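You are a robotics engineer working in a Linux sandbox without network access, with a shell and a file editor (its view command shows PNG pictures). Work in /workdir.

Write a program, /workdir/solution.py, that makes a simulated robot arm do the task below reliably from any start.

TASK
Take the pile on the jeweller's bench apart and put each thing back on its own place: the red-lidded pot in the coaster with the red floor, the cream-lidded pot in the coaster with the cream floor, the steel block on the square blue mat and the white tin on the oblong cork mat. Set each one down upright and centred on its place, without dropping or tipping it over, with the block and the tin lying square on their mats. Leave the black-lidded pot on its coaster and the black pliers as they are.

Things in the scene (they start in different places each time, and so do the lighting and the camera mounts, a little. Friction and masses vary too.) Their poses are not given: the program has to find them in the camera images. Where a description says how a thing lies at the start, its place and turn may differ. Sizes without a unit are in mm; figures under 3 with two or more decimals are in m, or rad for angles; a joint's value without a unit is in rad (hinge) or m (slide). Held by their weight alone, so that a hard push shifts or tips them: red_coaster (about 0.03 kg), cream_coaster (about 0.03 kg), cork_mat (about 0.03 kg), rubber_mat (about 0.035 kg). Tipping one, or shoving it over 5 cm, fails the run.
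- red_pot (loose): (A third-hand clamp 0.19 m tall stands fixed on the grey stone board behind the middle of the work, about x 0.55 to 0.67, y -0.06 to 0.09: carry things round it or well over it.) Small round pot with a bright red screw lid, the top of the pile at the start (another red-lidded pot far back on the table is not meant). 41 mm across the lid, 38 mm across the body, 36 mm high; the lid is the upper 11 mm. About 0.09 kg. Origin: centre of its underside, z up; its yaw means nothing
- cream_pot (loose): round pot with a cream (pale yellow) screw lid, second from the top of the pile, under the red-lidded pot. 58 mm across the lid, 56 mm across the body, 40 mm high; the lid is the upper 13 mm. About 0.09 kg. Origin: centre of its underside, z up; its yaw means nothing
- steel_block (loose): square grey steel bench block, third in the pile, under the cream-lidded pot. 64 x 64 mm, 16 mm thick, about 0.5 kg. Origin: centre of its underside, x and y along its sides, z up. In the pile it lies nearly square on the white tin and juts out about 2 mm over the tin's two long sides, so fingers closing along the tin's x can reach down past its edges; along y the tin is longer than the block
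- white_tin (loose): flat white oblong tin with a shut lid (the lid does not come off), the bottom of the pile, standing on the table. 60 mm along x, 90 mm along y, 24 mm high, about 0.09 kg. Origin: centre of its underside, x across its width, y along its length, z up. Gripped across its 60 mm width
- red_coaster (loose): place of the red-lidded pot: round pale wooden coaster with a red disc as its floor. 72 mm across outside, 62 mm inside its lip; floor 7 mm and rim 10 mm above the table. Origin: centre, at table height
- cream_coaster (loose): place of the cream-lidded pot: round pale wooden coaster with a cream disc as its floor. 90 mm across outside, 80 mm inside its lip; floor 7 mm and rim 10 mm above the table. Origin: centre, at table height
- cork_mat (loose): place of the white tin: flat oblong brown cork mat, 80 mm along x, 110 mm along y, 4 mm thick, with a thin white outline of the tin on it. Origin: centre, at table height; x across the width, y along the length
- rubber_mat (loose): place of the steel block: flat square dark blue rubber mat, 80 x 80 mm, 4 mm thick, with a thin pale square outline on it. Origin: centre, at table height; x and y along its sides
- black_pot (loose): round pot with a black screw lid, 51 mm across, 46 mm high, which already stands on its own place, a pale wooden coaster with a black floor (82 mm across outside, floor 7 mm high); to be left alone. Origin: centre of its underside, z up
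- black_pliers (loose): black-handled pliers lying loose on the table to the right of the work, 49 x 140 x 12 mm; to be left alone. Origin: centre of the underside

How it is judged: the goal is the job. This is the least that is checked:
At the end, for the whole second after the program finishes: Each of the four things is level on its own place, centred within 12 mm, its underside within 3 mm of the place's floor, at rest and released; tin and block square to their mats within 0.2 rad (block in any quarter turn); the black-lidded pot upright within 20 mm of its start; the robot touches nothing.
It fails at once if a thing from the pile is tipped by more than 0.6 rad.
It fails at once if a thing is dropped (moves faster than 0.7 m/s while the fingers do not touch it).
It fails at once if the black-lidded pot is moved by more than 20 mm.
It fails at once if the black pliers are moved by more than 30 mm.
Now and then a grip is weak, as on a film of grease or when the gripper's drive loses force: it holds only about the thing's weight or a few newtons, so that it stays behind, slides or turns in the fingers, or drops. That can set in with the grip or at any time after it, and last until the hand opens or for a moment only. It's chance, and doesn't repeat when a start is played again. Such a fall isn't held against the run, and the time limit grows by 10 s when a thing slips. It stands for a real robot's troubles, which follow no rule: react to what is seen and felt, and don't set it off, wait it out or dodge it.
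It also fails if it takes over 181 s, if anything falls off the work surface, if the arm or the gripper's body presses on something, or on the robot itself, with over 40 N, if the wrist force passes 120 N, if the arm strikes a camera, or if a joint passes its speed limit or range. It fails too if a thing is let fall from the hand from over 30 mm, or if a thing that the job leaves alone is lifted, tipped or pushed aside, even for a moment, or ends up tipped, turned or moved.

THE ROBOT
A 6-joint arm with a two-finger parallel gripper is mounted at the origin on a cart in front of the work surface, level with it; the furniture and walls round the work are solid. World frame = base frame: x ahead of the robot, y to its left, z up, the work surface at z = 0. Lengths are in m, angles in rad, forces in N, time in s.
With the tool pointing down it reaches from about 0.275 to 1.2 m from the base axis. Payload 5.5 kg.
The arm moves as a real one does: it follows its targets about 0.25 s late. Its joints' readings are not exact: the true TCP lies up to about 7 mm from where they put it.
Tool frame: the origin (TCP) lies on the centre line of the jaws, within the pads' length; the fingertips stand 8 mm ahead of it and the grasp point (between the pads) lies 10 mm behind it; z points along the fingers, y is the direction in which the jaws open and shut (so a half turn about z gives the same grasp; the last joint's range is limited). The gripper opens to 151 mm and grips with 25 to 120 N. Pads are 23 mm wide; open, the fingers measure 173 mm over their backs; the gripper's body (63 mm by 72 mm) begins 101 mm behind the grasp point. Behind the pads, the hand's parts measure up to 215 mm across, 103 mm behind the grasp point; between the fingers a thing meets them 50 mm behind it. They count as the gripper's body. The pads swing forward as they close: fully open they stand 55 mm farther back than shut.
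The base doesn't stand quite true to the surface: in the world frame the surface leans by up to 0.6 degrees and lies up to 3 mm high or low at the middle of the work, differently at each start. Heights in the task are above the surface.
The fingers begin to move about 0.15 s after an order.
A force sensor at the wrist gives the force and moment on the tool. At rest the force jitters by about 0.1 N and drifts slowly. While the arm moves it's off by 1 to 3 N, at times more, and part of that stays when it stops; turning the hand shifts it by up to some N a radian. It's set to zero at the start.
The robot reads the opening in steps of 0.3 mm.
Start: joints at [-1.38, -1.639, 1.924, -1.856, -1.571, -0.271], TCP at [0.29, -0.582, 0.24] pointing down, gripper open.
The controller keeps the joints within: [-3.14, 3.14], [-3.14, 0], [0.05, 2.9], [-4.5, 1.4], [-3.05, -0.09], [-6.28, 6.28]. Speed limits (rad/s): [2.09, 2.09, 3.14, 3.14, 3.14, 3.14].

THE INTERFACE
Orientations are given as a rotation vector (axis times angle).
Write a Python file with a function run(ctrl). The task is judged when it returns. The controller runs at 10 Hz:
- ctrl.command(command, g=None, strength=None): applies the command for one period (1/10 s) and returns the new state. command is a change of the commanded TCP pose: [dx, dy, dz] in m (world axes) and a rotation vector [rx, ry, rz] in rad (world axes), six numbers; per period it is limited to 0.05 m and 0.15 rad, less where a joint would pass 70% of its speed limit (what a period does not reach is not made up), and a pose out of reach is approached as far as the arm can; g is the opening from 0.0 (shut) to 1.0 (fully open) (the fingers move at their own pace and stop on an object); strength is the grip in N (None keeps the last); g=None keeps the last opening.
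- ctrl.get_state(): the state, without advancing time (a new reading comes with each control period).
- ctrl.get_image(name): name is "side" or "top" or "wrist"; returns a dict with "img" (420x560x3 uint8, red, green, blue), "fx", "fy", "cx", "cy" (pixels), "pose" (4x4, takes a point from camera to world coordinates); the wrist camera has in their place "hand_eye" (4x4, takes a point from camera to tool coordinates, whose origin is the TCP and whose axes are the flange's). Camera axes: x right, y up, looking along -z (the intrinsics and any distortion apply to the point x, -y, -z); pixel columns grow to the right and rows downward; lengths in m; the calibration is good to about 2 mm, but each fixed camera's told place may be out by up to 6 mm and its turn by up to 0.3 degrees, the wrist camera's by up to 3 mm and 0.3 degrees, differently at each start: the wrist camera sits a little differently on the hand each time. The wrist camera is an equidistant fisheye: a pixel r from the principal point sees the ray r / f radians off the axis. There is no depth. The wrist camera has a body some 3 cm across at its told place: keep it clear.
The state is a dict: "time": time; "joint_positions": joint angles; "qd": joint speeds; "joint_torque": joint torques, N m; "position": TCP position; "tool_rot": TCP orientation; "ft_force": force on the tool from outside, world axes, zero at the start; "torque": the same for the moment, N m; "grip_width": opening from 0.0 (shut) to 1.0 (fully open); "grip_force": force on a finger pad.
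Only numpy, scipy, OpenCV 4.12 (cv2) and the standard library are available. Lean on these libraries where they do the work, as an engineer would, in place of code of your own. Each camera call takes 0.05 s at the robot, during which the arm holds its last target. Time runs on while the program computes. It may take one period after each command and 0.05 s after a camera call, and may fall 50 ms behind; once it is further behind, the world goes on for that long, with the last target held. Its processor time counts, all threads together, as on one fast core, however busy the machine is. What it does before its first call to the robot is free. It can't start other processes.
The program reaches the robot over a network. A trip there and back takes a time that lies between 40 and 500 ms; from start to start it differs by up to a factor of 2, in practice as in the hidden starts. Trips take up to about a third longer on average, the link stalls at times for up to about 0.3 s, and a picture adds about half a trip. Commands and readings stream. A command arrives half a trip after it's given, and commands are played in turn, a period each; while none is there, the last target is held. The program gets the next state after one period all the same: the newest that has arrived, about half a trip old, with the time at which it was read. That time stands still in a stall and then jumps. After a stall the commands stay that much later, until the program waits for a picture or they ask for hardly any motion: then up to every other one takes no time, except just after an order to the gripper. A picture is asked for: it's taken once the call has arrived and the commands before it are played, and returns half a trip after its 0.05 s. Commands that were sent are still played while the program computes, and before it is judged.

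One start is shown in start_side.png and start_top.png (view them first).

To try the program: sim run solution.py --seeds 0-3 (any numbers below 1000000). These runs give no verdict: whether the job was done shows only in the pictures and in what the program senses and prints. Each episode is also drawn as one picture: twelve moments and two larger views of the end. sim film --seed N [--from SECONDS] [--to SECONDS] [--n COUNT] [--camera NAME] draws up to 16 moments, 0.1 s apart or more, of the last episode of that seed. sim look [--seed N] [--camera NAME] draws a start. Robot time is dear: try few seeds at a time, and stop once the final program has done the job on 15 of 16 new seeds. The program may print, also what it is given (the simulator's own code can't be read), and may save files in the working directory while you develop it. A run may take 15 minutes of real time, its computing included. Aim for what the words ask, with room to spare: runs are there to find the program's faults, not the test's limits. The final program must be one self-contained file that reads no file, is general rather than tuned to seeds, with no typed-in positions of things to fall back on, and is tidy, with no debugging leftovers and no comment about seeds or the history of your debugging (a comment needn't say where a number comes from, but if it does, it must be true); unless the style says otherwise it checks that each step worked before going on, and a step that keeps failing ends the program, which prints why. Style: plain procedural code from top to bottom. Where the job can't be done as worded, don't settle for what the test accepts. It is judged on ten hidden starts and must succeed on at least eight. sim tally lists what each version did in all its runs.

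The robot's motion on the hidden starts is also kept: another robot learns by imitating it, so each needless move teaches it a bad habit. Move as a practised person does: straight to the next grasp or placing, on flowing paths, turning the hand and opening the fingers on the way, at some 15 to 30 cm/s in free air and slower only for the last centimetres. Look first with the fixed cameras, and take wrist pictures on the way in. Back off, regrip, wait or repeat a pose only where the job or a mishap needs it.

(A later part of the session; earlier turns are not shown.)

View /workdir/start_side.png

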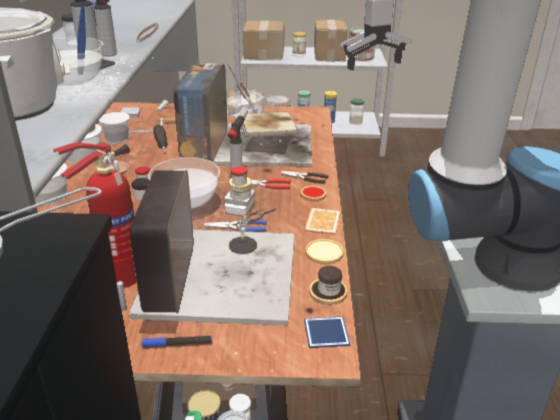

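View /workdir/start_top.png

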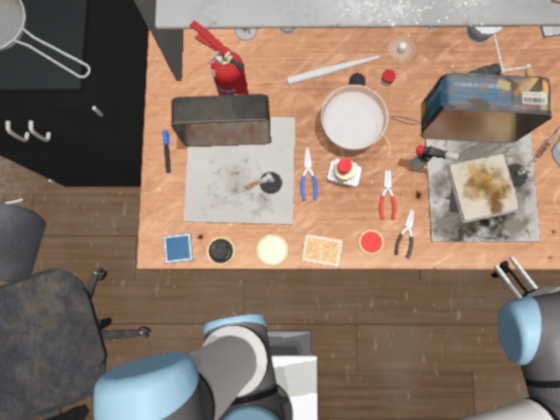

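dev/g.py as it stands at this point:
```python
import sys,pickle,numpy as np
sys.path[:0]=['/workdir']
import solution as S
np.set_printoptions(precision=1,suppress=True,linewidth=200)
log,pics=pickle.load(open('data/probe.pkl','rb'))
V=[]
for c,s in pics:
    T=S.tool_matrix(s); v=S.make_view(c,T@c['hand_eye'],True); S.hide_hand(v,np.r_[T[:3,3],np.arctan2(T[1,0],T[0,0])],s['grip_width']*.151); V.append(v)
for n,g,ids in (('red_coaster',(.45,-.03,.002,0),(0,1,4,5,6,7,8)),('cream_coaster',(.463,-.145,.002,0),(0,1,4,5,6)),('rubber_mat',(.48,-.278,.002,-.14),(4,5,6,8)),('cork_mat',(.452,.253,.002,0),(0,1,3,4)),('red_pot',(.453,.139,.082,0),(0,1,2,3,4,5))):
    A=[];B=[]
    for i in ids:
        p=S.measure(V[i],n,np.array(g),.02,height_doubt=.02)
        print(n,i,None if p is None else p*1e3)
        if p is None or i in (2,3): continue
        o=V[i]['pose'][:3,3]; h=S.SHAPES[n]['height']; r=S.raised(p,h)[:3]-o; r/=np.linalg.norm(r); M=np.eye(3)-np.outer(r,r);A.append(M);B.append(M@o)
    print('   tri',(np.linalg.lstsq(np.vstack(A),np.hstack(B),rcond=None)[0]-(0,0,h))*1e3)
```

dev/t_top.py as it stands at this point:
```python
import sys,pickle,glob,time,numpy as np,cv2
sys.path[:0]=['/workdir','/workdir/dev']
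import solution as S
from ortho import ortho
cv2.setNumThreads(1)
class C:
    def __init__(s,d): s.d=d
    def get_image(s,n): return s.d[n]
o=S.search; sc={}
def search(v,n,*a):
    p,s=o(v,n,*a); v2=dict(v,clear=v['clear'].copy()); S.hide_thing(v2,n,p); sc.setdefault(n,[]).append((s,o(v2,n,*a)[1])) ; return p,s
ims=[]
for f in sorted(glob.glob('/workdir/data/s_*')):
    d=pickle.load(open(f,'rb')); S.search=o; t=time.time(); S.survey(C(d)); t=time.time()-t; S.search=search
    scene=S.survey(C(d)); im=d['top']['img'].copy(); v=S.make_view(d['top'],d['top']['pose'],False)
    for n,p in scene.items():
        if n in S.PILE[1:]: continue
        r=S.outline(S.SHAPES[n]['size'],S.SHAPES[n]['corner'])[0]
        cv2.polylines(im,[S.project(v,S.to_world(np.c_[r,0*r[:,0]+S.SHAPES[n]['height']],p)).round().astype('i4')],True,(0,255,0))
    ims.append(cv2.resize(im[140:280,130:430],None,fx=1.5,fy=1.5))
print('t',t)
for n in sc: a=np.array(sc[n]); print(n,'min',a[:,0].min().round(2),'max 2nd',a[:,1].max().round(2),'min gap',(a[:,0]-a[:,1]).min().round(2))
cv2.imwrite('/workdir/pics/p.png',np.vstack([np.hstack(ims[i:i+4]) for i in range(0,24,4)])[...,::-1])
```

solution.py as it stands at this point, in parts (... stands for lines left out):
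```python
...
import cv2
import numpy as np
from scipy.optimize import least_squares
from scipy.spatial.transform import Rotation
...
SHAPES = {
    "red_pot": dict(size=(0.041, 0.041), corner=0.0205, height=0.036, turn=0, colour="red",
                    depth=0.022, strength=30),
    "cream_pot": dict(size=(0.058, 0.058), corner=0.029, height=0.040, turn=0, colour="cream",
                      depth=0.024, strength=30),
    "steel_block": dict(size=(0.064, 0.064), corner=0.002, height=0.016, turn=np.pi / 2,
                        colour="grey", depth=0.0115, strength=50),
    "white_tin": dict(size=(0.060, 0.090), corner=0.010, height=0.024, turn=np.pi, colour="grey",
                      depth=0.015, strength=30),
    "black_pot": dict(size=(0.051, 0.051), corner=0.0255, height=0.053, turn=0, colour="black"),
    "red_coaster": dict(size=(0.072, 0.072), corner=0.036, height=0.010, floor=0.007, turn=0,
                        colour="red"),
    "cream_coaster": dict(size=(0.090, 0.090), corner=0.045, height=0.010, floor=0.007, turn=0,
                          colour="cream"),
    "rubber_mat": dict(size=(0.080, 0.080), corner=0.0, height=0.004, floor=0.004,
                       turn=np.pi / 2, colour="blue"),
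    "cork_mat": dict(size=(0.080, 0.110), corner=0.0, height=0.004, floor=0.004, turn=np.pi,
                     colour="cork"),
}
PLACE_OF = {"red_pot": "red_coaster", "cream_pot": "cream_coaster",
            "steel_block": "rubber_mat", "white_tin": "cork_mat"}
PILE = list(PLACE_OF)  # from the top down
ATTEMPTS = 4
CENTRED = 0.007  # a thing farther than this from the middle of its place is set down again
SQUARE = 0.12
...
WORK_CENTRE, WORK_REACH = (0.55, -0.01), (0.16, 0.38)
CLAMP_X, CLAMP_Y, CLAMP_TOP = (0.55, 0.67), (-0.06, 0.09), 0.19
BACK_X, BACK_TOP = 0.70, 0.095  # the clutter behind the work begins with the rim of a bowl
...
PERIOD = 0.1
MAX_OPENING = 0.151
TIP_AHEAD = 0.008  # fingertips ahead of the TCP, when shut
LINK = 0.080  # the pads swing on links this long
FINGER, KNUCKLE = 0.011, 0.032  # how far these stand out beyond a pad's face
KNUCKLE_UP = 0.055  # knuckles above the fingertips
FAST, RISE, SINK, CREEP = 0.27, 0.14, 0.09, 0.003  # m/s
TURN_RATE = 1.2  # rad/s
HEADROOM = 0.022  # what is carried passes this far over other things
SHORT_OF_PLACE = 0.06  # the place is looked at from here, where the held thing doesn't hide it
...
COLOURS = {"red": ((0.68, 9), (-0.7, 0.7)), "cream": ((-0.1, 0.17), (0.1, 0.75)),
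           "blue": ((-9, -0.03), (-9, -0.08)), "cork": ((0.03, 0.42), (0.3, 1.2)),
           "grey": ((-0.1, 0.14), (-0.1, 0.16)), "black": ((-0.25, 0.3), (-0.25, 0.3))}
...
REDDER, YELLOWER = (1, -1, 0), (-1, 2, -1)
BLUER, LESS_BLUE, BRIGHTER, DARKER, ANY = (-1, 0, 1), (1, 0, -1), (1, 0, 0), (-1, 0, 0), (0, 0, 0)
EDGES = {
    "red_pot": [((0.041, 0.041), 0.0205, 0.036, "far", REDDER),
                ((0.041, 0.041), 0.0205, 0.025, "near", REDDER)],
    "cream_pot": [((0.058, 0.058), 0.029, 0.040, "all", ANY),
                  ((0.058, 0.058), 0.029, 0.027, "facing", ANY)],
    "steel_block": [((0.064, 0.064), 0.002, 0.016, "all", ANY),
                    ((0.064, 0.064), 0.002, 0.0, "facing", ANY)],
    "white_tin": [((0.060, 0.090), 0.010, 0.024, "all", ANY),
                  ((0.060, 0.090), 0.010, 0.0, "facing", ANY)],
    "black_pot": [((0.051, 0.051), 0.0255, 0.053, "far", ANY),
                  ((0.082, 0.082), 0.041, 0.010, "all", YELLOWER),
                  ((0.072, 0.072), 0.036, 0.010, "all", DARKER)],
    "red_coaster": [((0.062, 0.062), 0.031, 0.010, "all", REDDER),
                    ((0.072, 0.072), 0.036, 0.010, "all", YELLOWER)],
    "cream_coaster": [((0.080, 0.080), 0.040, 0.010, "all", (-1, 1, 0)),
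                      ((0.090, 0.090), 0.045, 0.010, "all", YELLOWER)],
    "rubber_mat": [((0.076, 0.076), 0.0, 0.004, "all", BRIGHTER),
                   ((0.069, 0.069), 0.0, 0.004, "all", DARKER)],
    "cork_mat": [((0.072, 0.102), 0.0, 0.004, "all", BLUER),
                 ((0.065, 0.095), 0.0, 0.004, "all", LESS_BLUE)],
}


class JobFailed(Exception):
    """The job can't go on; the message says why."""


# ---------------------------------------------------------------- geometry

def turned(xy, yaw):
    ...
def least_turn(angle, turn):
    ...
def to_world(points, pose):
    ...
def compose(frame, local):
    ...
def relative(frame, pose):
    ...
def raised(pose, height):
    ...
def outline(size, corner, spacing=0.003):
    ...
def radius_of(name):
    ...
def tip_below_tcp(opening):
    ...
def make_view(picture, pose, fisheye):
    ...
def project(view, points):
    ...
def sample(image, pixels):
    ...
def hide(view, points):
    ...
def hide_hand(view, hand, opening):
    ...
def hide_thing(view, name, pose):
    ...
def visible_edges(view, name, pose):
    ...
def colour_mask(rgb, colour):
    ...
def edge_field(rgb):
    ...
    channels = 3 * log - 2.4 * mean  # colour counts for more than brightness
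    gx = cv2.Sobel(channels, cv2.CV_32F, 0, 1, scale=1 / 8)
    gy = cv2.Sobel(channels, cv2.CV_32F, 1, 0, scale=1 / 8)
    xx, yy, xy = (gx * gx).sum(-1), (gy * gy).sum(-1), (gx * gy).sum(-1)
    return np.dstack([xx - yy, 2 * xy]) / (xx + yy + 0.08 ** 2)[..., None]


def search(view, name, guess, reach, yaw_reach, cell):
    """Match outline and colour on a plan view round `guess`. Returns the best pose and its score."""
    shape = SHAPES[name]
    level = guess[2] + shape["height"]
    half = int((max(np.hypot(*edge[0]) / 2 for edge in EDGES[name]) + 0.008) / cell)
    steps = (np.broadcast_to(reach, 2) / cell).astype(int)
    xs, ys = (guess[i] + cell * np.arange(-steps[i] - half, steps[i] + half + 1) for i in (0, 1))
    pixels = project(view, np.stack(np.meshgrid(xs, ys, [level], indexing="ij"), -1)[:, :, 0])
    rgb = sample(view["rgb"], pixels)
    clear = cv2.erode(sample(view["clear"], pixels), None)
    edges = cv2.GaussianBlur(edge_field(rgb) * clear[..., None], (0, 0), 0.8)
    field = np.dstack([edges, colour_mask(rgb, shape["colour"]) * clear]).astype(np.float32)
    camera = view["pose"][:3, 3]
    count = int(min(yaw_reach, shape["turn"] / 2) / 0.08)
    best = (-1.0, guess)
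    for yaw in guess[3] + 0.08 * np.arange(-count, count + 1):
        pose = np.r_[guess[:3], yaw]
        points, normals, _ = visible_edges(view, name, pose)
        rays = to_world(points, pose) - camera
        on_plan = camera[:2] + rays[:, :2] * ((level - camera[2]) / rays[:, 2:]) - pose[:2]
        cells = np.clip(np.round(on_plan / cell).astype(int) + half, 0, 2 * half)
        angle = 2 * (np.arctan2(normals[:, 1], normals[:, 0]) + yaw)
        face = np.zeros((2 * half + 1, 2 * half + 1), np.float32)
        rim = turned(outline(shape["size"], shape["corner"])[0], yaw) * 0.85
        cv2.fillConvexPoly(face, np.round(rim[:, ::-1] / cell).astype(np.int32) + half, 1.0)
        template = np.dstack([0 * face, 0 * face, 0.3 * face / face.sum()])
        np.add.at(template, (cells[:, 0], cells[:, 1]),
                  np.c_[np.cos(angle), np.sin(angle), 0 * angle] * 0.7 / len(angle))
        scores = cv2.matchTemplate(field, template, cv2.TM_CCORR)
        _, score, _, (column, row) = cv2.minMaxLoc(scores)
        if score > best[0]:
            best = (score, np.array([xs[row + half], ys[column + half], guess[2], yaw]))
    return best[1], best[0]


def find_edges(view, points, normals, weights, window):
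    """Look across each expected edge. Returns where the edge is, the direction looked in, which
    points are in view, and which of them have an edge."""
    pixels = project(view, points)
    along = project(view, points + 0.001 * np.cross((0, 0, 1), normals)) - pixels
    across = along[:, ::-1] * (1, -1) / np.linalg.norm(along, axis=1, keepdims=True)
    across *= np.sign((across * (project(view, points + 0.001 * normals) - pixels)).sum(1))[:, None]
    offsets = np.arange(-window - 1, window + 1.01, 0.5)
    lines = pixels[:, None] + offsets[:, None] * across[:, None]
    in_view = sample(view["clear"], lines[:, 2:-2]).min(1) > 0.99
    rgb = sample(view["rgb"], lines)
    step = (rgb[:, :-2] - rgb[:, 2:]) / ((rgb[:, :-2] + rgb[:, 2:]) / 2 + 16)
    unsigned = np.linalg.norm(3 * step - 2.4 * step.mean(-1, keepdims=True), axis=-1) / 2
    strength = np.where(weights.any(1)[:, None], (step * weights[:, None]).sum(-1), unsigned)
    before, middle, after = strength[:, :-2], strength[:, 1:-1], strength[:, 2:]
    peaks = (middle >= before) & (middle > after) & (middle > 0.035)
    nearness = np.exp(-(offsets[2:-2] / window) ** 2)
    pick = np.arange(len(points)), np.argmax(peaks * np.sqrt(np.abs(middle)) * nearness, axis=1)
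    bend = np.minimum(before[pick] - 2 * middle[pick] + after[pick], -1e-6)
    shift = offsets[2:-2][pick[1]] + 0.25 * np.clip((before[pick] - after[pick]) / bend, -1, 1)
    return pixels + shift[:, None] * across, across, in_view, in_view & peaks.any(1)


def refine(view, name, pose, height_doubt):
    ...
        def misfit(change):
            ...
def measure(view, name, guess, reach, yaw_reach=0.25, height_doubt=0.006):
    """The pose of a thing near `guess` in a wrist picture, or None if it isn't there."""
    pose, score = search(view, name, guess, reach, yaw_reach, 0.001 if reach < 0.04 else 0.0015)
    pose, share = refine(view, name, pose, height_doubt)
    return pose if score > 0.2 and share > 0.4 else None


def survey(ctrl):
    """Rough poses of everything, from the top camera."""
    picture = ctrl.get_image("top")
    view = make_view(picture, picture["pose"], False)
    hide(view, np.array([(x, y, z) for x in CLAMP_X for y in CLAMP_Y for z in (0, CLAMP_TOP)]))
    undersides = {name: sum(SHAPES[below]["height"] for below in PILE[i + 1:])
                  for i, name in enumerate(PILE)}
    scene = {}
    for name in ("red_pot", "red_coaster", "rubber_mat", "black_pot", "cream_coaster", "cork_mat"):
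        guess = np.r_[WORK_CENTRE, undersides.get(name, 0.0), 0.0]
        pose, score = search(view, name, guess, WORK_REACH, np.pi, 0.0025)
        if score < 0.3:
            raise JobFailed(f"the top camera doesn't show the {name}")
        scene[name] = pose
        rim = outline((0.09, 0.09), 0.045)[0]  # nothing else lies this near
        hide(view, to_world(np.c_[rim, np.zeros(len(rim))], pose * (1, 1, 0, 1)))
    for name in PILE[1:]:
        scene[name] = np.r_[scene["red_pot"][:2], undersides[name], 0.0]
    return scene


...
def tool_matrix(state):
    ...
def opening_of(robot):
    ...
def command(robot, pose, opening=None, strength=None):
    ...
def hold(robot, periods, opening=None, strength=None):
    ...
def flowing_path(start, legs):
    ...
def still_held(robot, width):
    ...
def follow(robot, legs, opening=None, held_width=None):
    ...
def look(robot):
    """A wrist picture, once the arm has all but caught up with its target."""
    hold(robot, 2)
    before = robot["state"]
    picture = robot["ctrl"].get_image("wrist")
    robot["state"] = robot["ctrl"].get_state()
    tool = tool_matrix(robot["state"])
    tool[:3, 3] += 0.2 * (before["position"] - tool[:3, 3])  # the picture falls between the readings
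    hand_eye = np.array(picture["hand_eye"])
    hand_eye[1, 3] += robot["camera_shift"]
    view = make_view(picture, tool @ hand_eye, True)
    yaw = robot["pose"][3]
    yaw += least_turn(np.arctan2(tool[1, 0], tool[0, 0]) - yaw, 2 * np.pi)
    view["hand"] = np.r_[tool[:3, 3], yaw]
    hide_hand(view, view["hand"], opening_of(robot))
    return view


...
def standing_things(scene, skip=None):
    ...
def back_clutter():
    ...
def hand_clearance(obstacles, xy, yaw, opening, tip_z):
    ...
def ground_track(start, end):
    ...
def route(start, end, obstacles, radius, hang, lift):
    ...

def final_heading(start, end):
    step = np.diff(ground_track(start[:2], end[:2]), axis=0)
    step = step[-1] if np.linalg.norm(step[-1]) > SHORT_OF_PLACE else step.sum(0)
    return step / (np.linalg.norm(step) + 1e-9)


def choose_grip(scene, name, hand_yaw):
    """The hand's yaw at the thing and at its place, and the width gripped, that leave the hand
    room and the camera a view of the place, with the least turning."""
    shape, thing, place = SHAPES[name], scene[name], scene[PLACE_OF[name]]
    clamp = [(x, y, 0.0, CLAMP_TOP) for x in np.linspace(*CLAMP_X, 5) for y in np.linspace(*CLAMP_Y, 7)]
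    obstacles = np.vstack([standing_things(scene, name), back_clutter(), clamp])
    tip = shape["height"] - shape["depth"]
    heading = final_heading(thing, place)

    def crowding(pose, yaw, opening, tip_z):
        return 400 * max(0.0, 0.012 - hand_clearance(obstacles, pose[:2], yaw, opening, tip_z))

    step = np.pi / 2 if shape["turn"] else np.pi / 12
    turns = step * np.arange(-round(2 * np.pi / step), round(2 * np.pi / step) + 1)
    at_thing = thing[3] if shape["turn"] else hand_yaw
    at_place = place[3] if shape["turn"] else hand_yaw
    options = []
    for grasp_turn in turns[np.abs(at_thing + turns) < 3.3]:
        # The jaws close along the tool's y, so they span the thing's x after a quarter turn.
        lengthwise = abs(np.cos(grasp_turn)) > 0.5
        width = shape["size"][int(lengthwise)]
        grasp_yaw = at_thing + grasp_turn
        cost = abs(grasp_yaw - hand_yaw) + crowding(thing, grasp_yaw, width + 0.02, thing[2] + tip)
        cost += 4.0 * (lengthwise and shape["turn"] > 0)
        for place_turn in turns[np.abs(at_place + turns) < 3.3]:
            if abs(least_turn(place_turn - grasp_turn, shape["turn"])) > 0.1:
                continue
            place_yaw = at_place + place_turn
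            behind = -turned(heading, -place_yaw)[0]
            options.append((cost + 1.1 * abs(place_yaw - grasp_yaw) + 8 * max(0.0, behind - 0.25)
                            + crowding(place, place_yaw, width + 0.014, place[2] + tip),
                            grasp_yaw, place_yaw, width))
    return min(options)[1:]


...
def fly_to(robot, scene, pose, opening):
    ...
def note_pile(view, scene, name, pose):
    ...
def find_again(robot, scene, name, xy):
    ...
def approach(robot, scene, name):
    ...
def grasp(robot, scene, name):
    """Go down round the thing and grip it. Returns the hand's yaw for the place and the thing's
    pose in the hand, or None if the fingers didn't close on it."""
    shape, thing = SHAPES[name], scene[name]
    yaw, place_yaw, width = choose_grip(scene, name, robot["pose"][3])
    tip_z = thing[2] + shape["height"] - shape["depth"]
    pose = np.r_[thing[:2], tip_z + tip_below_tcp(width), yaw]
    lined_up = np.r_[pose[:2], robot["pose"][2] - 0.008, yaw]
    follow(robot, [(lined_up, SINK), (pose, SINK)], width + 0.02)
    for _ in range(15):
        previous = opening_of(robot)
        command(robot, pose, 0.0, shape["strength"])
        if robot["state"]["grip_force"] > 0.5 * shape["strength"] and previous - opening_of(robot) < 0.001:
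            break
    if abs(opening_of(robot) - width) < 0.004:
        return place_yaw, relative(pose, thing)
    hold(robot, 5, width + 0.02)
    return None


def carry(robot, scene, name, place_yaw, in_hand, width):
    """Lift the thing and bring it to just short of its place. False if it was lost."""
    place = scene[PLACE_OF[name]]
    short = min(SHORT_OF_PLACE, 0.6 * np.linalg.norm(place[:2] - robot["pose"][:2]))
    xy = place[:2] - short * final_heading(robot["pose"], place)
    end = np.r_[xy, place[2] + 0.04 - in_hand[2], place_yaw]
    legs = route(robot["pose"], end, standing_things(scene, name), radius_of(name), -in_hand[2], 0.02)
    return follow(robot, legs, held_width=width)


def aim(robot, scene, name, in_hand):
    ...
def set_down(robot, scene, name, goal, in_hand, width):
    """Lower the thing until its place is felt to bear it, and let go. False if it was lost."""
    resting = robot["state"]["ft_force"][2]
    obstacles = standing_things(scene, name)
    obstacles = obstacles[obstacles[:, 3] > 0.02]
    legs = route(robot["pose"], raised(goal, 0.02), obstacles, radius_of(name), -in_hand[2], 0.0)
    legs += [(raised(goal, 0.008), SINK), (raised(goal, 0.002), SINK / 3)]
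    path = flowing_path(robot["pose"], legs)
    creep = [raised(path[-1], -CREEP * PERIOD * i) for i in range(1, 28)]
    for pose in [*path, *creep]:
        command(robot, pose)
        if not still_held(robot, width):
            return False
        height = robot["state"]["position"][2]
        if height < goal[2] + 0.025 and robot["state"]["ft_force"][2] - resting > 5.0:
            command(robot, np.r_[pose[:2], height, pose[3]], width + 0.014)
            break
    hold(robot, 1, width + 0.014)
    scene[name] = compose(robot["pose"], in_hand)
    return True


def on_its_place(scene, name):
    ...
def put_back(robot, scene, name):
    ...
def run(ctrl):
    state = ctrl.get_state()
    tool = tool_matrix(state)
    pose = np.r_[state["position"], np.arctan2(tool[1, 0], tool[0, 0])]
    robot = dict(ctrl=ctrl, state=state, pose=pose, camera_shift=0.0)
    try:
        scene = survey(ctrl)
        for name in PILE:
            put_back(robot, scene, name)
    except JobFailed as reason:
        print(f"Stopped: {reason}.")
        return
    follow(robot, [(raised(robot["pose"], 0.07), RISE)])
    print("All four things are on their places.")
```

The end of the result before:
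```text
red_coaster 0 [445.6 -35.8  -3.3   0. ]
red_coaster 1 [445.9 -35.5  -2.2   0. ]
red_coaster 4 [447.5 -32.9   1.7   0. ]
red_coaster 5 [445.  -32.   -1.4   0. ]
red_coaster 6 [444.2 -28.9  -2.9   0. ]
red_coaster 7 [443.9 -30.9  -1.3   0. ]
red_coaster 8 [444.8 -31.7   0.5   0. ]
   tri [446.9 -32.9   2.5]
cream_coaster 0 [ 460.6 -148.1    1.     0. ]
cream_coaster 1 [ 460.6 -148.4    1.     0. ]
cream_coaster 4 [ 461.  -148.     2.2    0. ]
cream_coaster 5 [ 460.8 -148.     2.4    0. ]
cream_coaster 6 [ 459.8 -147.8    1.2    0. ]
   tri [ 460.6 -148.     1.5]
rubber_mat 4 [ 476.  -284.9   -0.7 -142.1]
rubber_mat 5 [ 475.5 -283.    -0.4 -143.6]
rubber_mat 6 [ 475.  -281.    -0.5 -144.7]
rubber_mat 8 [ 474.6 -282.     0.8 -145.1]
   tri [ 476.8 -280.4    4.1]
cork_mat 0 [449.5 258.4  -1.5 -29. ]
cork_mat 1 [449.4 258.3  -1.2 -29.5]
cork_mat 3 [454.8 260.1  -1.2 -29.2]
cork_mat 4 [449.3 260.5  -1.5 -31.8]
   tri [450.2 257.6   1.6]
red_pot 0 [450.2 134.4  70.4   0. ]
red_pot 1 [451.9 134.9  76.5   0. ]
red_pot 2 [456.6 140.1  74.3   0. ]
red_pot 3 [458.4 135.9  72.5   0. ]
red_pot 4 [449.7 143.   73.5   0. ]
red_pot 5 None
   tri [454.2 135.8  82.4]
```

```bash
cd /workdir; python3 - <<'E'
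s=open('solution.py').read()
s=s.replace("/ ((rgb[:, :-2] + rgb[:, 2:]) / 2 + 16)","/ (rgb.mean(1, keepdims=True) + 16)")
open('solution.py','w').write(s)
E
python3 dev/g.py; python3 dev/show.py 8360880480
```

```text
red_coaster 0 [445.7 -35.6  -3.5   0. ]
red_coaster 1 [445.9 -35.2  -2.3   0. ]
red_coaster 4 [446.7 -33.1  -0.1   0. ]
red_coaster 5 [445.6 -32.4  -0.9   0. ]
red_coaster 6 [444.5 -29.5  -2.8   0. ]
red_coaster 7 [444.2 -31.1  -1.7   0. ]
red_coaster 8 [444.8 -31.8  -0.1   0. ]
   tri [446.8 -33.    1.8]
cream_coaster 0 [ 460.1 -150.1   -1.3    0. ]
cream_coaster 1 [ 460.2 -149.9   -0.5    0. ]
cream_coaster 4 [ 460.7 -148.4    1.5    0. ]
cream_coaster 5 [ 460.2 -148.1    0.9    0. ]
cream_coaster 6 [ 459.4 -147.5    0.2    0. ]
   tri [ 460.5 -148.1    1.6]
rubber_mat 4 [ 476.  -284.9   -0.6 -142.9]
rubber_mat 5 [ 475.5 -283.1   -0.3 -142.8]
rubber_mat 6 [ 474.9 -281.    -0.5 -144.2]
rubber_mat 8 [ 474.6 -282.     1.  -144. ]
   tri [ 476.8 -280.4    4.2]
cork_mat 0 [449.4 258.4  -1.7 -29.9]
cork_mat 1 [449.4 258.2  -1.  -29.9]
cork_mat 3 [454.7 260.   -1.  -29. ]
cork_mat 4 [449.3 260.4  -1.4 -33.1]
   tri [450.2 257.6   1.7]
red_pot 0 [451.9 134.9  75.3   0. ]
red_pot 1 [451.6 134.7  75.3   0. ]
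red_pot 2 [456.9 139.4  76.3   0. ]
red_pot 3 [458.5 136.1  74.9   0. ]
red_pot 4 [450.7 141.5  75.3   0. ]
red_pot 5 None
   tri [454.3 135.8  82.4]
  4.8 approach  red_pot       (array([ 5.8, -1.6, -3.1,  0. ]), array([455.8, 138.4,  76.9,   0. ])) 0.90 0.95
  8.7 aim       red_pot       (array([ 0.2,  1.3, -0.2,  0. ]), array([449.2,  39. ,  44.2,  -0.1])) 0.53 0.95
  8.7 aim       red_coaster   (array([ 5. , -5.8,  0.7,  0. ]), array([450. , -30.8,   0.7,   0. ])) 0.87 1.00
 13.4 set_down  red_pot       (array([ 0.5,  0.2, -0.2,  0. ]), array([450.4, -30.6,   1.9,  -0.1])) 0.77 0.85
 15.5 approach  cream_pot     (array([-4.5, -3.2,  7.1,  0. ]), array([450.9, 136.1,  41.8,   0. ])) 0.73 0.92
 19.7 aim       cream_pot     (array([ 0.6,  1.1, -2.2,  0. ]), array([456.7, -74.5,  55.3,  -0.1])) 0.58 0.96
 19.7 aim       cream_coaster (array([ 6.1, -5.8,  2. ,  0. ]), array([ 463.6, -145.8,    2. ,    0. ])) 0.80 0.99
 23.3 set_down  cream_pot     (array([ 0.8, -0.2, -0. ,  0. ]), array([ 464.5, -146. ,    8.6,   -0.1])) 0.71 0.91
 25.9 approach  steel_block   (array([ 3.2, -0.5,  0.8, 48.4]), array([454.3, 135.3,  27.6, 288.4])) 0.74 0.98
 30.4 aim       steel_block   (array([ 1.5,  1. , -2.8,  5. ]), array([ 467.2, -204.1,   68. , -153.6])) 0.61 1.00
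 30.4 aim       rubber_mat    (array([ 8.5, -8.1, -0.6, 13.3]), array([ 481. , -278.1,   -0.6, -146.7])) 0.92 1.00
 32.9 set_down  steel_block   (array([-0.2,  0.9, -0.2,  0.6]), array([ 480.8, -277.2,    6.6, -144.9])) 0.80 0.98
 35.9 approach  white_tin     (array([-4.2,  0.4, -3.4, 49.2]), array([453.2, 140. ,   1. , 289.2])) 0.67 0.85
 41.5 aim       white_tin     (array([-1.7, -1. , -1.4,  6.5]), array([ 449.9,  206. ,   38.5, 3141.6])) 0.41 0.71
 41.5 aim       cork_mat      (array([  2. , -14.9,  -0.9, -19.6]), array([452. , 252.6,  -0.9, -19.6])) 0.49 1.00
 44.0 set_down  white_tin     (array([ 1.9, -0.3, -0.9, -2.2]), array([ 453.9,  252.3,    5.9, 3120.8])) 0.65 0.78
[(0.0, 'approach'), (4.8, 'grasp'), (6.8, 'carry'), (8.1, 'aim'), (8.7, 'set_down'), (13.4, 'approach'), (15.5, 'grasp'), (17.6, 'carry'), (19.2, 'aim'), (19.7, 'set_down'), (23.3, 'approach'), (25.9, 'grasp'), (27.7, 'carry'), (29.8, 'aim'), (30.4, 'set_down'), (32.9, 'approach'), (35.9, 'grasp'), (37.8, 'carry'), (41.0, 'aim'), (41.5, 'set_down')]
red_pot touch-goal nan mm peak 1 N
cream_pot touch-goal -1.1 mm peak 18 N
steel_block touch-goal 2.9 mm peak 71 N
white_tin touch-goal 3.9 mm peak 61 N
```

```bash
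cd /workdir; cat > dev/log.py <<'E'
import sys,pickle,numpy as np
np.set_printoptions(precision=1,suppress=True,linewidth=200)
R=pickle.load(open('/workdir/data/r_%s.pkl'%sys.argv[1],'rb'))
for p,o,s,e in R['log']:
    if float(sys.argv[2])<=s['time']<=float(sys.argv[3]): print('%.2f'%s['time'],e[0],p*1e3,o and round(o*1e3),s['position']*1e3,'w%.1f gf%.0f'%(s['grip_width']*151,s['grip_force']),s['ft_force'])
E
python3 dev/log.py 8360880480 24.5 33.6
```

```text
24.52 approach [  456.5     8.6    73.  -1231. ] 84 [461.9 -99.4  65.4] w74.3 gf0 [ 2.  -0.5 -0.9]
24.62 approach [  455.4    34.     73.9 -1250.9] 84 [461.3 -77.9  68.1] w83.8 gf0 [-0.3  0.1 -1.1]
24.71 approach [  454.3    59.5    74.9 -1270.9] 84 [460.6 -56.4  69.7] w84.1 gf0 [ 0.4  1.6 -0.2]
24.80 approach [  453.3    84.     75.9 -1290.1] 84 [459.8 -34.1  71. ] w84.1 gf0 [ 0.9  0.7 -1.1]
24.91 approach [  452.4   105.3    76.7 -1306.9] 84 [458.7  -7.8  72.2] w84.1 gf0 [ 0.1 -0.2 -1.1]
25.02 approach [  451.7   121.2    77.3 -1319.4] 84 [457.6  18.8  73.3] w84.1 gf0 [ 0.5 -1.2  0. ]
25.11 approach [  451.3   130.8    77.6 -1326.8] 84 [456.7  41.5  74.2] w84.1 gf0 [ 1.  -0.1  1.5]
25.22 approach [  451.1   134.9    77.8 -1330.1] 84 [455.5  67.4  75.3] w84.1 gf0 [0.7 0.8 0.4]
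25.32 approach [  451.1   135.8    77.8 -1330.8] 84 [454.4  88.8  76.1] w84.1 gf0 [0.4 0.6 0.9]
25.42 approach [  451.1   135.8    77.8 -1330.8] None [453.3 106.4  76.7] w84.1 gf0 [-0.3  1.5  1.1]
25.52 approach [  451.1   135.8    77.8 -1330.8] None [452.4 119.   77.3] w84.1 gf0 [-0.1  1.2 -1.3]
25.98 grasp [  451.2   135.8    77.5 -1329. ] None [451.1 135.2  77.8] w84.1 gf0 [ 0.3  0.4 -0.2]
26.09 grasp [  451.6   135.7    76.2 -1322.9] None [451.1 135.5  77.8] w84.1 gf0 [ 0.5 -0.1 -0. ]
26.18 grasp [  452.3   135.5    73.  -1312.6] None [451.1 135.7  77.8] w84.1 gf0 [ 0.2  0.1 -0.1]
26.29 grasp [  453.2   135.4    67.6 -1300.4] None [451.1 135.8  77.7] w84.1 gf0 [ 0.3  0.  -0.1]
26.39 grasp [  453.9   135.2    60.3 -1290.1] None [451.3 135.7  77.1] w84.1 gf0 [-0.  -0.1 -0.2]
26.48 grasp [  454.3   135.1    52.1 -1284. ] 84 [451.7 135.7  75.8] w84.1 gf0 [-0.   0.3 -0.2]
26.59 grasp [  454.4   135.1    44.6 -1282.2] 84 [452.3 135.6  72.7] w84.1 gf0 [-0.3  0.8 -0.6]
26.66 grasp [  454.4   135.1    39.1 -1282.2] 84 [452.8 135.5  70.2] w84.1 gf0 [0.2 0.1 0.8]
26.79 grasp [  454.4   135.1    35.7 -1282.2] 84 [453.6 135.3  63. ] w84.1 gf0 [-0.4  0.1  0.5]
26.80 grasp [  454.4   135.1    34.3 -1282.2] 84 [453.7 135.3  62.4] w84.1 gf0 [-0.5 -0.4  0.8]
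26.99 grasp [  454.4   135.1    34.  -1282.2] 84 [454.3 135.1  49.5] w84.1 gf0 [0.4 0.7 0.3]
27.09 grasp [  454.4   135.1    34.  -1282.2] 0.0 [454.3 135.1  43.8] w84.1 gf0 [-0.1  0.3 -0. ]
27.19 grasp [  454.4   135.1    34.  -1282.2] 0.0 [454.4 135.1  39.7] w84.1 gf0 [ 0.1  0.2 -0.4]
27.29 grasp [  454.4   135.1    34.  -1282.2] 0.0 [454.4 135.1  37. ] w84.1 gf0 [-0.1  0.2 -0.4]
27.39 grasp [  454.4   135.1    34.  -1282.2] 0.0 [454.4 135.1  35.5] w84.1 gf0 [-0.   0.6 -0.1]
27.49 grasp [  454.4   135.1    34.  -1282.2] 0.0 [454.4 135.1  34.7] w69.6 gf0 [-0.1  0.1 -0.4]
27.59 grasp [  454.4   135.1    34.  -1282.2] 0.0 [455.1 135.1  34.9] w62.0 gf54 [-3.7  0.6 15.3]
27.69 grasp [  454.4   135.1    34.  -1282.2] 0.0 [455.2 135.1  34.9] w62.0 gf55 [-4.9  0.8 17.8]
27.79 carry [  454.4   135.1    34.5 -1282.2] None [455.3 135.1  34.9] w62.0 gf55 [-5.1  0.8 18.9]
27.89 carry [  454.4   134.8    36.5 -1282.7] None [455.3 135.1  34.9] w62.0 gf55 [-5.2  0.9 19.2]
27.98 carry [  454.5   132.6    40.6 -1285.4] None [455.4 135.1  34.9] w62.0 gf55 [-5.2  0.9 19.3]
28.09 carry [  454.6   126.4    46.5 -1293.4] None [455.3 135.1  34.9] w62.0 gf54 [-3.   0.9 14.9]
28.18 carry [  454.8   114.4    52.7 -1309.1] None [455.1 135.   35. ] w62.0 gf53 [1.6 0.6 0.6]
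28.30 carry [  455.2    96.3    58.1 -1332.6] None [453.9 134.6  35.8] w62.0 gf55 [ 0.1  0.4 -6.9]
28.35 carry [  455.6    73.4    62.  -1362.2] None [453.8 133.9  36.9] w62.0 gf55 [ 0.7  0.3 -6.7]
28.49 carry [  456.1    48.2    64.9 -1394.9] None [454.  128.5  42.5] w62.0 gf55 [ 1.4  1.1 -5.7]
28.59 carry [  456.6    22.4    67.5 -1428.4] None [454.4 119.9  47.6] w62.0 gf55 [ 0.   1.2 -5.5]
28.68 carry [  457.1    -3.4    70.1 -1461.9] None [454.8 107.7  52.3] w62.0 gf55 [ 0.   1.7 -6.1]
28.78 carry [  457.6   -29.2    72.5 -1495.4] None [455.5  90.   56.8] w62.0 gf55 [ 1.7  1.8 -3.9]
28.90 carry [  458.1   -55.1    74.5 -1529. ] None [456.4  64.9  61.3] w62.0 gf55 [ 0.2 -0.  -5.2]
28.99 carry [  458.7   -80.9    75.8 -1562.5] None [457.1  43.3  64.2] w62.0 gf55 [ 0.5  0.7 -5.1]
29.09 carry [  459.4  -106.8    76.6 -1596.1] None [457.8  18.6  67.1] w62.0 gf55 [ 0.  -0.6 -7.5]
29.19 carry [  460.4  -132.8    76.8 -1629.8] None [458.4  -6.6  69.7] w62.0 gf55 [-1.5  0.9 -5.9]
29.28 carry [  461.8  -157.7    76.9 -1662.2] None [458.9 -30.   71.7] w62.0 gf55 [-1.  -0.1 -6.4]
29.38 carry [  463.4  -179.4    76.9 -1690.5] None [459.5 -55.6  73.5] w62.0 gf55 [-0.8  1.5 -5.9]
29.50 carry [  464.8  -195.5    76.9 -1711.5] None [460.2 -85.6  75. ] w62.0 gf55 [-0.5  1.  -7.5]
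29.60 carry [  465.8  -205.2    76.9 -1724.1] None [ 461.1 -111.2   75.7] w62.0 gf55 [ 2.   0.4 -6.4]
29.68 carry [  466.2  -209.4    76.9 -1729.6] None [ 462.  -131.9   76.1] w62.0 gf55 [ 0.6  0.4 -7.3]
29.79 carry [  466.3  -210.3    76.9 -1730.8] None [ 463.2 -156.8   76.4] w62.0 gf55 [-1.1 -0.4 -6.5]
29.88 aim [  466.3  -210.3    76.9 -1730.8] None [ 464.1 -174.4   76.5] w62.0 gf55 [ 0.6 -0.9 -6. ]
29.99 aim [  466.3  -210.3    76.9 -1730.8] None [ 464.9 -190.1   76.5] w62.0 gf55 [ 1.  -0.5 -6.3]
30.56 set_down [  466.4  -211.1    77.  -1730.7] None [ 465.9 -209.6   76.4] w62.0 gf55 [ 0.3  0.8 -6. ]
30.67 set_down [  467.1  -214.4    76.7 -1730.2] None [ 465.9 -209.8   76.4] w62.0 gf55 [ 0.2  0.8 -6.1]
30.77 set_down [  468.6  -222.1    74.8 -1728.9] None [ 465.9 -209.9   76.4] w62.0 gf55 [-0.1  0.9 -6.2]
30.87 set_down [  471.   -234.4    69.7 -1727. ] None [ 465.9 -210.3   76.4] w62.0 gf55 [-0.1  0.7 -5.9]
30.97 set_down [  473.8  -249.1    61.2 -1724.7] None [ 466.3 -211.8   76.3] w62.0 gf55 [ 0.4  0.8 -6.4]
31.04 set_down [  476.5  -262.7    50.5 -1722.5] None [ 466.8 -214.3   75.8] w62.0 gf55 [-0.5  1.  -5.8]
31.17 set_down [  478.3  -272.2    39.4 -1721. ] None [ 468.5 -222.5   73.2] w62.0 gf55 [-0.4  1.1 -5.2]
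31.27 set_down [  479.3  -277.     30.1 -1720.3] None [ 470.6 -232.8   68.7] w62.0 gf55 [ 0.8  1.1 -4.7]
31.37 set_down [  479.6  -278.7    23.2 -1720. ] None [ 473.1 -244.7   61.6] w62.0 gf55 [-0.1  0.7 -3.5]
31.47 set_down [  479.6  -279.     18.6 -1719.9] None [ 475.3 -256.2   52.7] w62.0 gf55 [-0.2  0.1 -5.2]
31.57 set_down [  479.6  -279.     15.9 -1719.9] None [ 477.  -265.3   43.2] w62.0 gf55 [ 0.2 -0.3 -5.9]
31.63 set_down [  479.6  -279.     14.7 -1719.9] None [ 477.8 -269.7   37.3] w62.0 gf55 [ 0.9 -0.4 -7.1]
31.75 set_down [  479.6  -279.     14.2 -1719.9] None [ 478.6 -274.5   28.4] w62.0 gf55 [-0.3 -0.7 -6.2]
31.87 set_down [  479.6  -279.     14.1 -1719.9] None [ 478.9 -276.8   22. ] w62.0 gf55 [-0.1 -0.3 -5.7]
31.97 set_down [  479.6  -279.     13.8 -1719.9] None [ 479.1 -277.7   18.3] w62.0 gf55 [-0.2  0.7 -6.4]
32.07 set_down [  479.6  -279.     13.5 -1719.9] None [ 479.1 -278.1   16.1] w62.0 gf55 [ 0.1  0.2 -6.4]
32.17 set_down [  479.6  -279.     13.2 -1719.9] None [ 479.3 -278.3   15. ] w62.0 gf57 [-8.   9.6 16.8]
32.27 set_down [  479.6  -279.     15.  -1719.9] 76 [ 479.4 -278.4   14.8] w62.0 gf59 [-17.4  19.4  40.9]
32.36 set_down [  479.6  -279.     15.  -1719.9] 76 [ 479.4 -278.5   14.7] w62.0 gf60 [-22.7  24.9  54.9]
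32.47 set_down [  479.6  -279.     15.  -1719.9] None [ 479.5 -278.5   14.6] w62.0 gf61 [-26.6  29.1  65.1]
32.56 set_down [  479.6  -279.     15.  -1719.9] None [ 479.5 -278.6   14.6] w64.8 gf0 [-1.7  0.2 -2. ]
33.02 approach [  479.6  -279.     15.5 -1719.9] None [ 479.6 -278.9   14.9] w76.0 gf0 [-0.3  0.1  0.2]
33.12 approach [  479.6  -279.     17.7 -1719.9] None [ 479.7 -279.    14.9] w76.0 gf0 [-0.5  0.1  0.3]
33.24 approach [  479.5  -278.     22.9 -1719.1] None [ 479.6 -279.    15. ] w76.0 gf0 [-0.4 -0.   0.4]
33.33 approach [  478.9  -274.2    31.4 -1715.5] None [ 479.6 -279.    15.2] w76.0 gf0 [-0.3 -0.1  0.2]
33.42 approach [  477.6  -265.4    42.3 -1707.2] None [ 479.6 -278.9   16.1] w76.0 gf0 [-0.5  0.2 -0.3]
33.53 approach [  475.3  -250.4    52.9 -1693.1] None [ 479.5 -278.4   18.9] w76.0 gf0 [-1.4  0.3 -0.5]
```

```bash
cd /workdir; python3 - <<'E'
s=open('solution.py').read()
def rep(a,b):
    global s
    assert s.count(a)==1,(a,s.count(a)); s=s.replace(a,b)
a=s.index('EDGES = {'); b=s.index('class JobFailed')
s=s[:a]+'''EDGES = {
    "red_pot": [((0.040, 0.040), 0.020, 0.036, "far", REDDER),
                ((0.040, 0.040), 0.020, 0.025, "near", REDDER)],
    "cream_pot": [((0.058, 0.058), 0.029, 0.040, "all", ANY),
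                  ((0.058, 0.058), 0.029, 0.027, "facing", ANY)],
    "steel_block": [((0.064, 0.064), 0.002, 0.016, "all", ANY),
                    ((0.064, 0.064), 0.002, 0.0, "facing", ANY)],
    "white_tin": [((0.0596, 0.0896), 0.010, 0.024, "all", ANY),
                  ((0.057, 0.087), 0.009, 0.0, "facing", ANY)],
    "black_pot": [((0.051, 0.051), 0.0255, 0.053, "far", ANY),
                  ((0.082, 0.082), 0.041, 0.010, "all", YELLOWER),
                  ((0.072, 0.072), 0.036, 0.010, "all", DARKER)],
    "red_coaster": [((0.0614, 0.0614), 0.0307, 0.010, "all", REDDER),
                    ((0.0714, 0.0714), 0.0357, 0.010, "all", YELLOWER)],
    "cream_coaster": [((0.0796, 0.0796), 0.0398, 0.010, "all", (-1, 1, 0)),
                      ((0.0896, 0.0896), 0.0448, 0.010, "all", YELLOWER)],
    "rubber_mat": [((0.0752, 0.0752), 0.0, 0.004, "all", BRIGHTER),
                   ((0.0682, 0.0682), 0.0, 0.004, "all", DARKER)],
    "cork_mat": [((0.0712, 0.1012), 0.0, 0.004, "all", BLUER),
                 ((0.0642, 0.0942), 0.0, 0.004, "all", LESS_BLUE)],
}


'''+s[b:]
rep('''def search(view, name, guess, reach, yaw_reach, cell):
    """Match outline and colour on a plan view round `guess`. Returns the best pose and its score."""''','''def search(view, name, guess, reach, yaw_reach, cell, alone=False):
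    """Match outline and colour on a plan view round `guess`. Returns the best pose and its score.
    With `alone`, the thing's colour counts against it outside its outline."""''')
rep('''/ 2 for edge in EDGES[name]) + 0.008) / cell)''','''/ 2 for edge in EDGES[name]) + 0.008) / cell)
    rim = outline(shape["size"], shape["corner"])[0]
    surround = outline(np.add(shape["size"], 0.02), shape["corner"] + 0.01)[0]

    def area(polygon, yaw):
        mask = np.zeros((2 * half + 1, 2 * half + 1), np.float32)
        cells = np.round(turned(polygon, yaw)[:, ::-1] / cell).astype(np.int32) + half
        return cv2.fillConvexPoly(mask, cells, 1.0)
''')
rep('''        face = np.zeros((2 * half + 1, 2 * half + 1), np.float32)
        rim = turned(outline(shape["size"], shape["corner"])[0], yaw) * 0.85
        cv2.fillConvexPoly(face, np.round(rim[:, ::-1] / cell).astype(np.int32) + half, 1.0)
        template = np.dstack([0 * face, 0 * face, 0.3 * face / face.sum()])
''','''        face = area(0.85 * rim, yaw)
        template = np.dstack([0 * face, 0 * face, 0.3 * face / face.sum()])
        if alone:
            ring = area(surround, yaw) * (1 - area(rim, yaw))
            template[..., 2] -= 0.3 * ring / ring.sum()
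''')
rep("np.pi, 0.0025)\n","np.pi, 0.0025, alone=True)\n")
rep('''    hand_eye = np.array(picture["hand_eye"])
    hand_eye[1, 3] += robot["camera_shift"]
    view = make_view(picture, tool @ hand_eye, True)''','''    view = make_view(picture, tool @ picture["hand_eye"], True)''')
rep(", camera_shift=0.0","")
rep("    hold(robot, 2)\n    before","    hold(robot, 3)\n    before")
rep("return place_yaw, relative(pose, thing)",'''return place_yaw, relative(np.r_[robot["state"]["position"], yaw], thing)''')
rep('''def choose_grip(''','''def behind_hand(heading, yaw):
    """Whether the hand hides from the wrist camera what lies ahead on this heading."""
    return turned(heading, -yaw)[0] < -0.3


def choose_grip(''')
rep('''            behind = -turned(heading, -place_yaw)[0]
            options.append((cost + 1.1 * abs(place_yaw - grasp_yaw) + 8 * max(0.0, behind - 0.25)
''','''            hidden = behind_hand(heading, place_yaw) * (1.0 if shape["turn"] else 3.0)
            options.append((cost + 1.3 * abs(place_yaw - grasp_yaw) + hidden
''')
rep('''    short = min(SHORT_OF_PLACE, 0.6 * np.linalg.norm(place[:2] - robot["pose"][:2]))
    xy = place[:2] - short * final_heading(robot["pose"], place)
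    end = np.r_[xy, place[2] + 0.04 - in_hand[2], place_yaw]
''','''    heading = final_heading(robot["pose"], place)
    short, height = min(SHORT_OF_PLACE, 0.6 * np.linalg.norm(place[:2] - robot["pose"][:2])), 0.04
    if behind_hand(heading, place_yaw):
        short, height = 0.0, 0.075  # from here the camera sees the place past the thing's end
    end = np.r_[place[:2] - short * heading, place[2] + height - in_hand[2], place_yaw]
''')
rep('"""Lift the thing and bring it to just short of its place. False if it was lost."""','"""Lift the thing and bring it to where its place can be looked at. False if it was lost."""')
rep("score > 0.2 and share","score > 0.12 and share")
rep("(raised(goal, 0.002), SINK / 3)","(raised(goal, 0.0025), SINK / 3)")
open('solution.py','w').write(s)
t=open('dev/t_top.py').read()
t=t.replace("def search(v,n,*a):","def search(v,n,*a,**k):").replace("o(v,n,*a)","o(v,n,*a,**k)").replace("o(v2,n,*a)","o(v2,n,*a,**k)").replace("S.hide_thing(v2,n,p)","S.hide_thing(v2,n,p); S.hide_thing(v2,'cream_coaster',p)")
open('dev/t_top.py','w').write(t)
E
python3 dev/t_top.py; python3 dev/mk.py; sim run dev/dbg.py --seeds 0,2,3,4 || sim run dev/dbg.py --seeds 2-5
```

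```text
t 0.5426020622253418
red_pot min 0.79 max 2nd 0.61 min gap 0.24
red_coaster min 0.63 max 2nd 0.59 min gap 0.11
rubber_mat min 0.75 max 2nd 0.37 min gap 0.39
black_pot min 0.41 max 2nd 0.43 min gap 0.02
cream_coaster min 0.59 max 2nd 0.4 min gap 0.24
cork_mat min 0.45 max 2nd 0.47 min gap 0.02
seed 0: ran (46.61 s, 0.8 s of it while the program computed)
  peaks (forces smoothed over 0.04 s; joint_speed as a share of its limit): {'wrist_N': 86.82, 'joint_speed': 0.37}
  printed:
    tag 8595513831
    cream_pot: it isn't seen centred on its place
    cream_pot: it isn't seen centred on its place
    cream_pot: it isn't seen centred on its place
    cream_pot: it isn't seen centred on its place
    Stopped: the cream_pot isn't on its place after 4 tries: it isn't seen centred on its place.
seed 2: ran (49.25 s, 0.86 s of it while the program computed)
  peaks (forces smoothed over 0.04 s; joint_speed as a share of its limit): {'wrist_N': 73.43, 'joint_speed': 0.42}
  printed:
    tag 8595473272
    All four things are on their places.
seed 3: ran (45.53 s, 0.9 s of it while the program computed)
  peaks (forces smoothed over 0.04 s; joint_speed as a share of its limit): {'wrist_N': 47.65, 'joint_speed': 0.39}
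  printed:
    tag 8595493699
    All four things are on their places.
seed 4: ran (44.62 s, 0.87 s of it while the program computed)
  peaks (forces smoothed over 0.04 s; joint_speed as a share of its limit): {'wrist_N': 46.62, 'joint_speed': 0.47}
  printed:
    tag 8595603702
    All four things are on their places.
seed 0 drawn, picture: /workdir/pics/film_31_0.png
seed 2 drawn, picture: /workdir/pics/film_31_2.png
seed 3 drawn, picture: /workdir/pics/film_31_3.png
seed 4 drawn, picture: /workdir/pics/film_31_4.png
4 run
```

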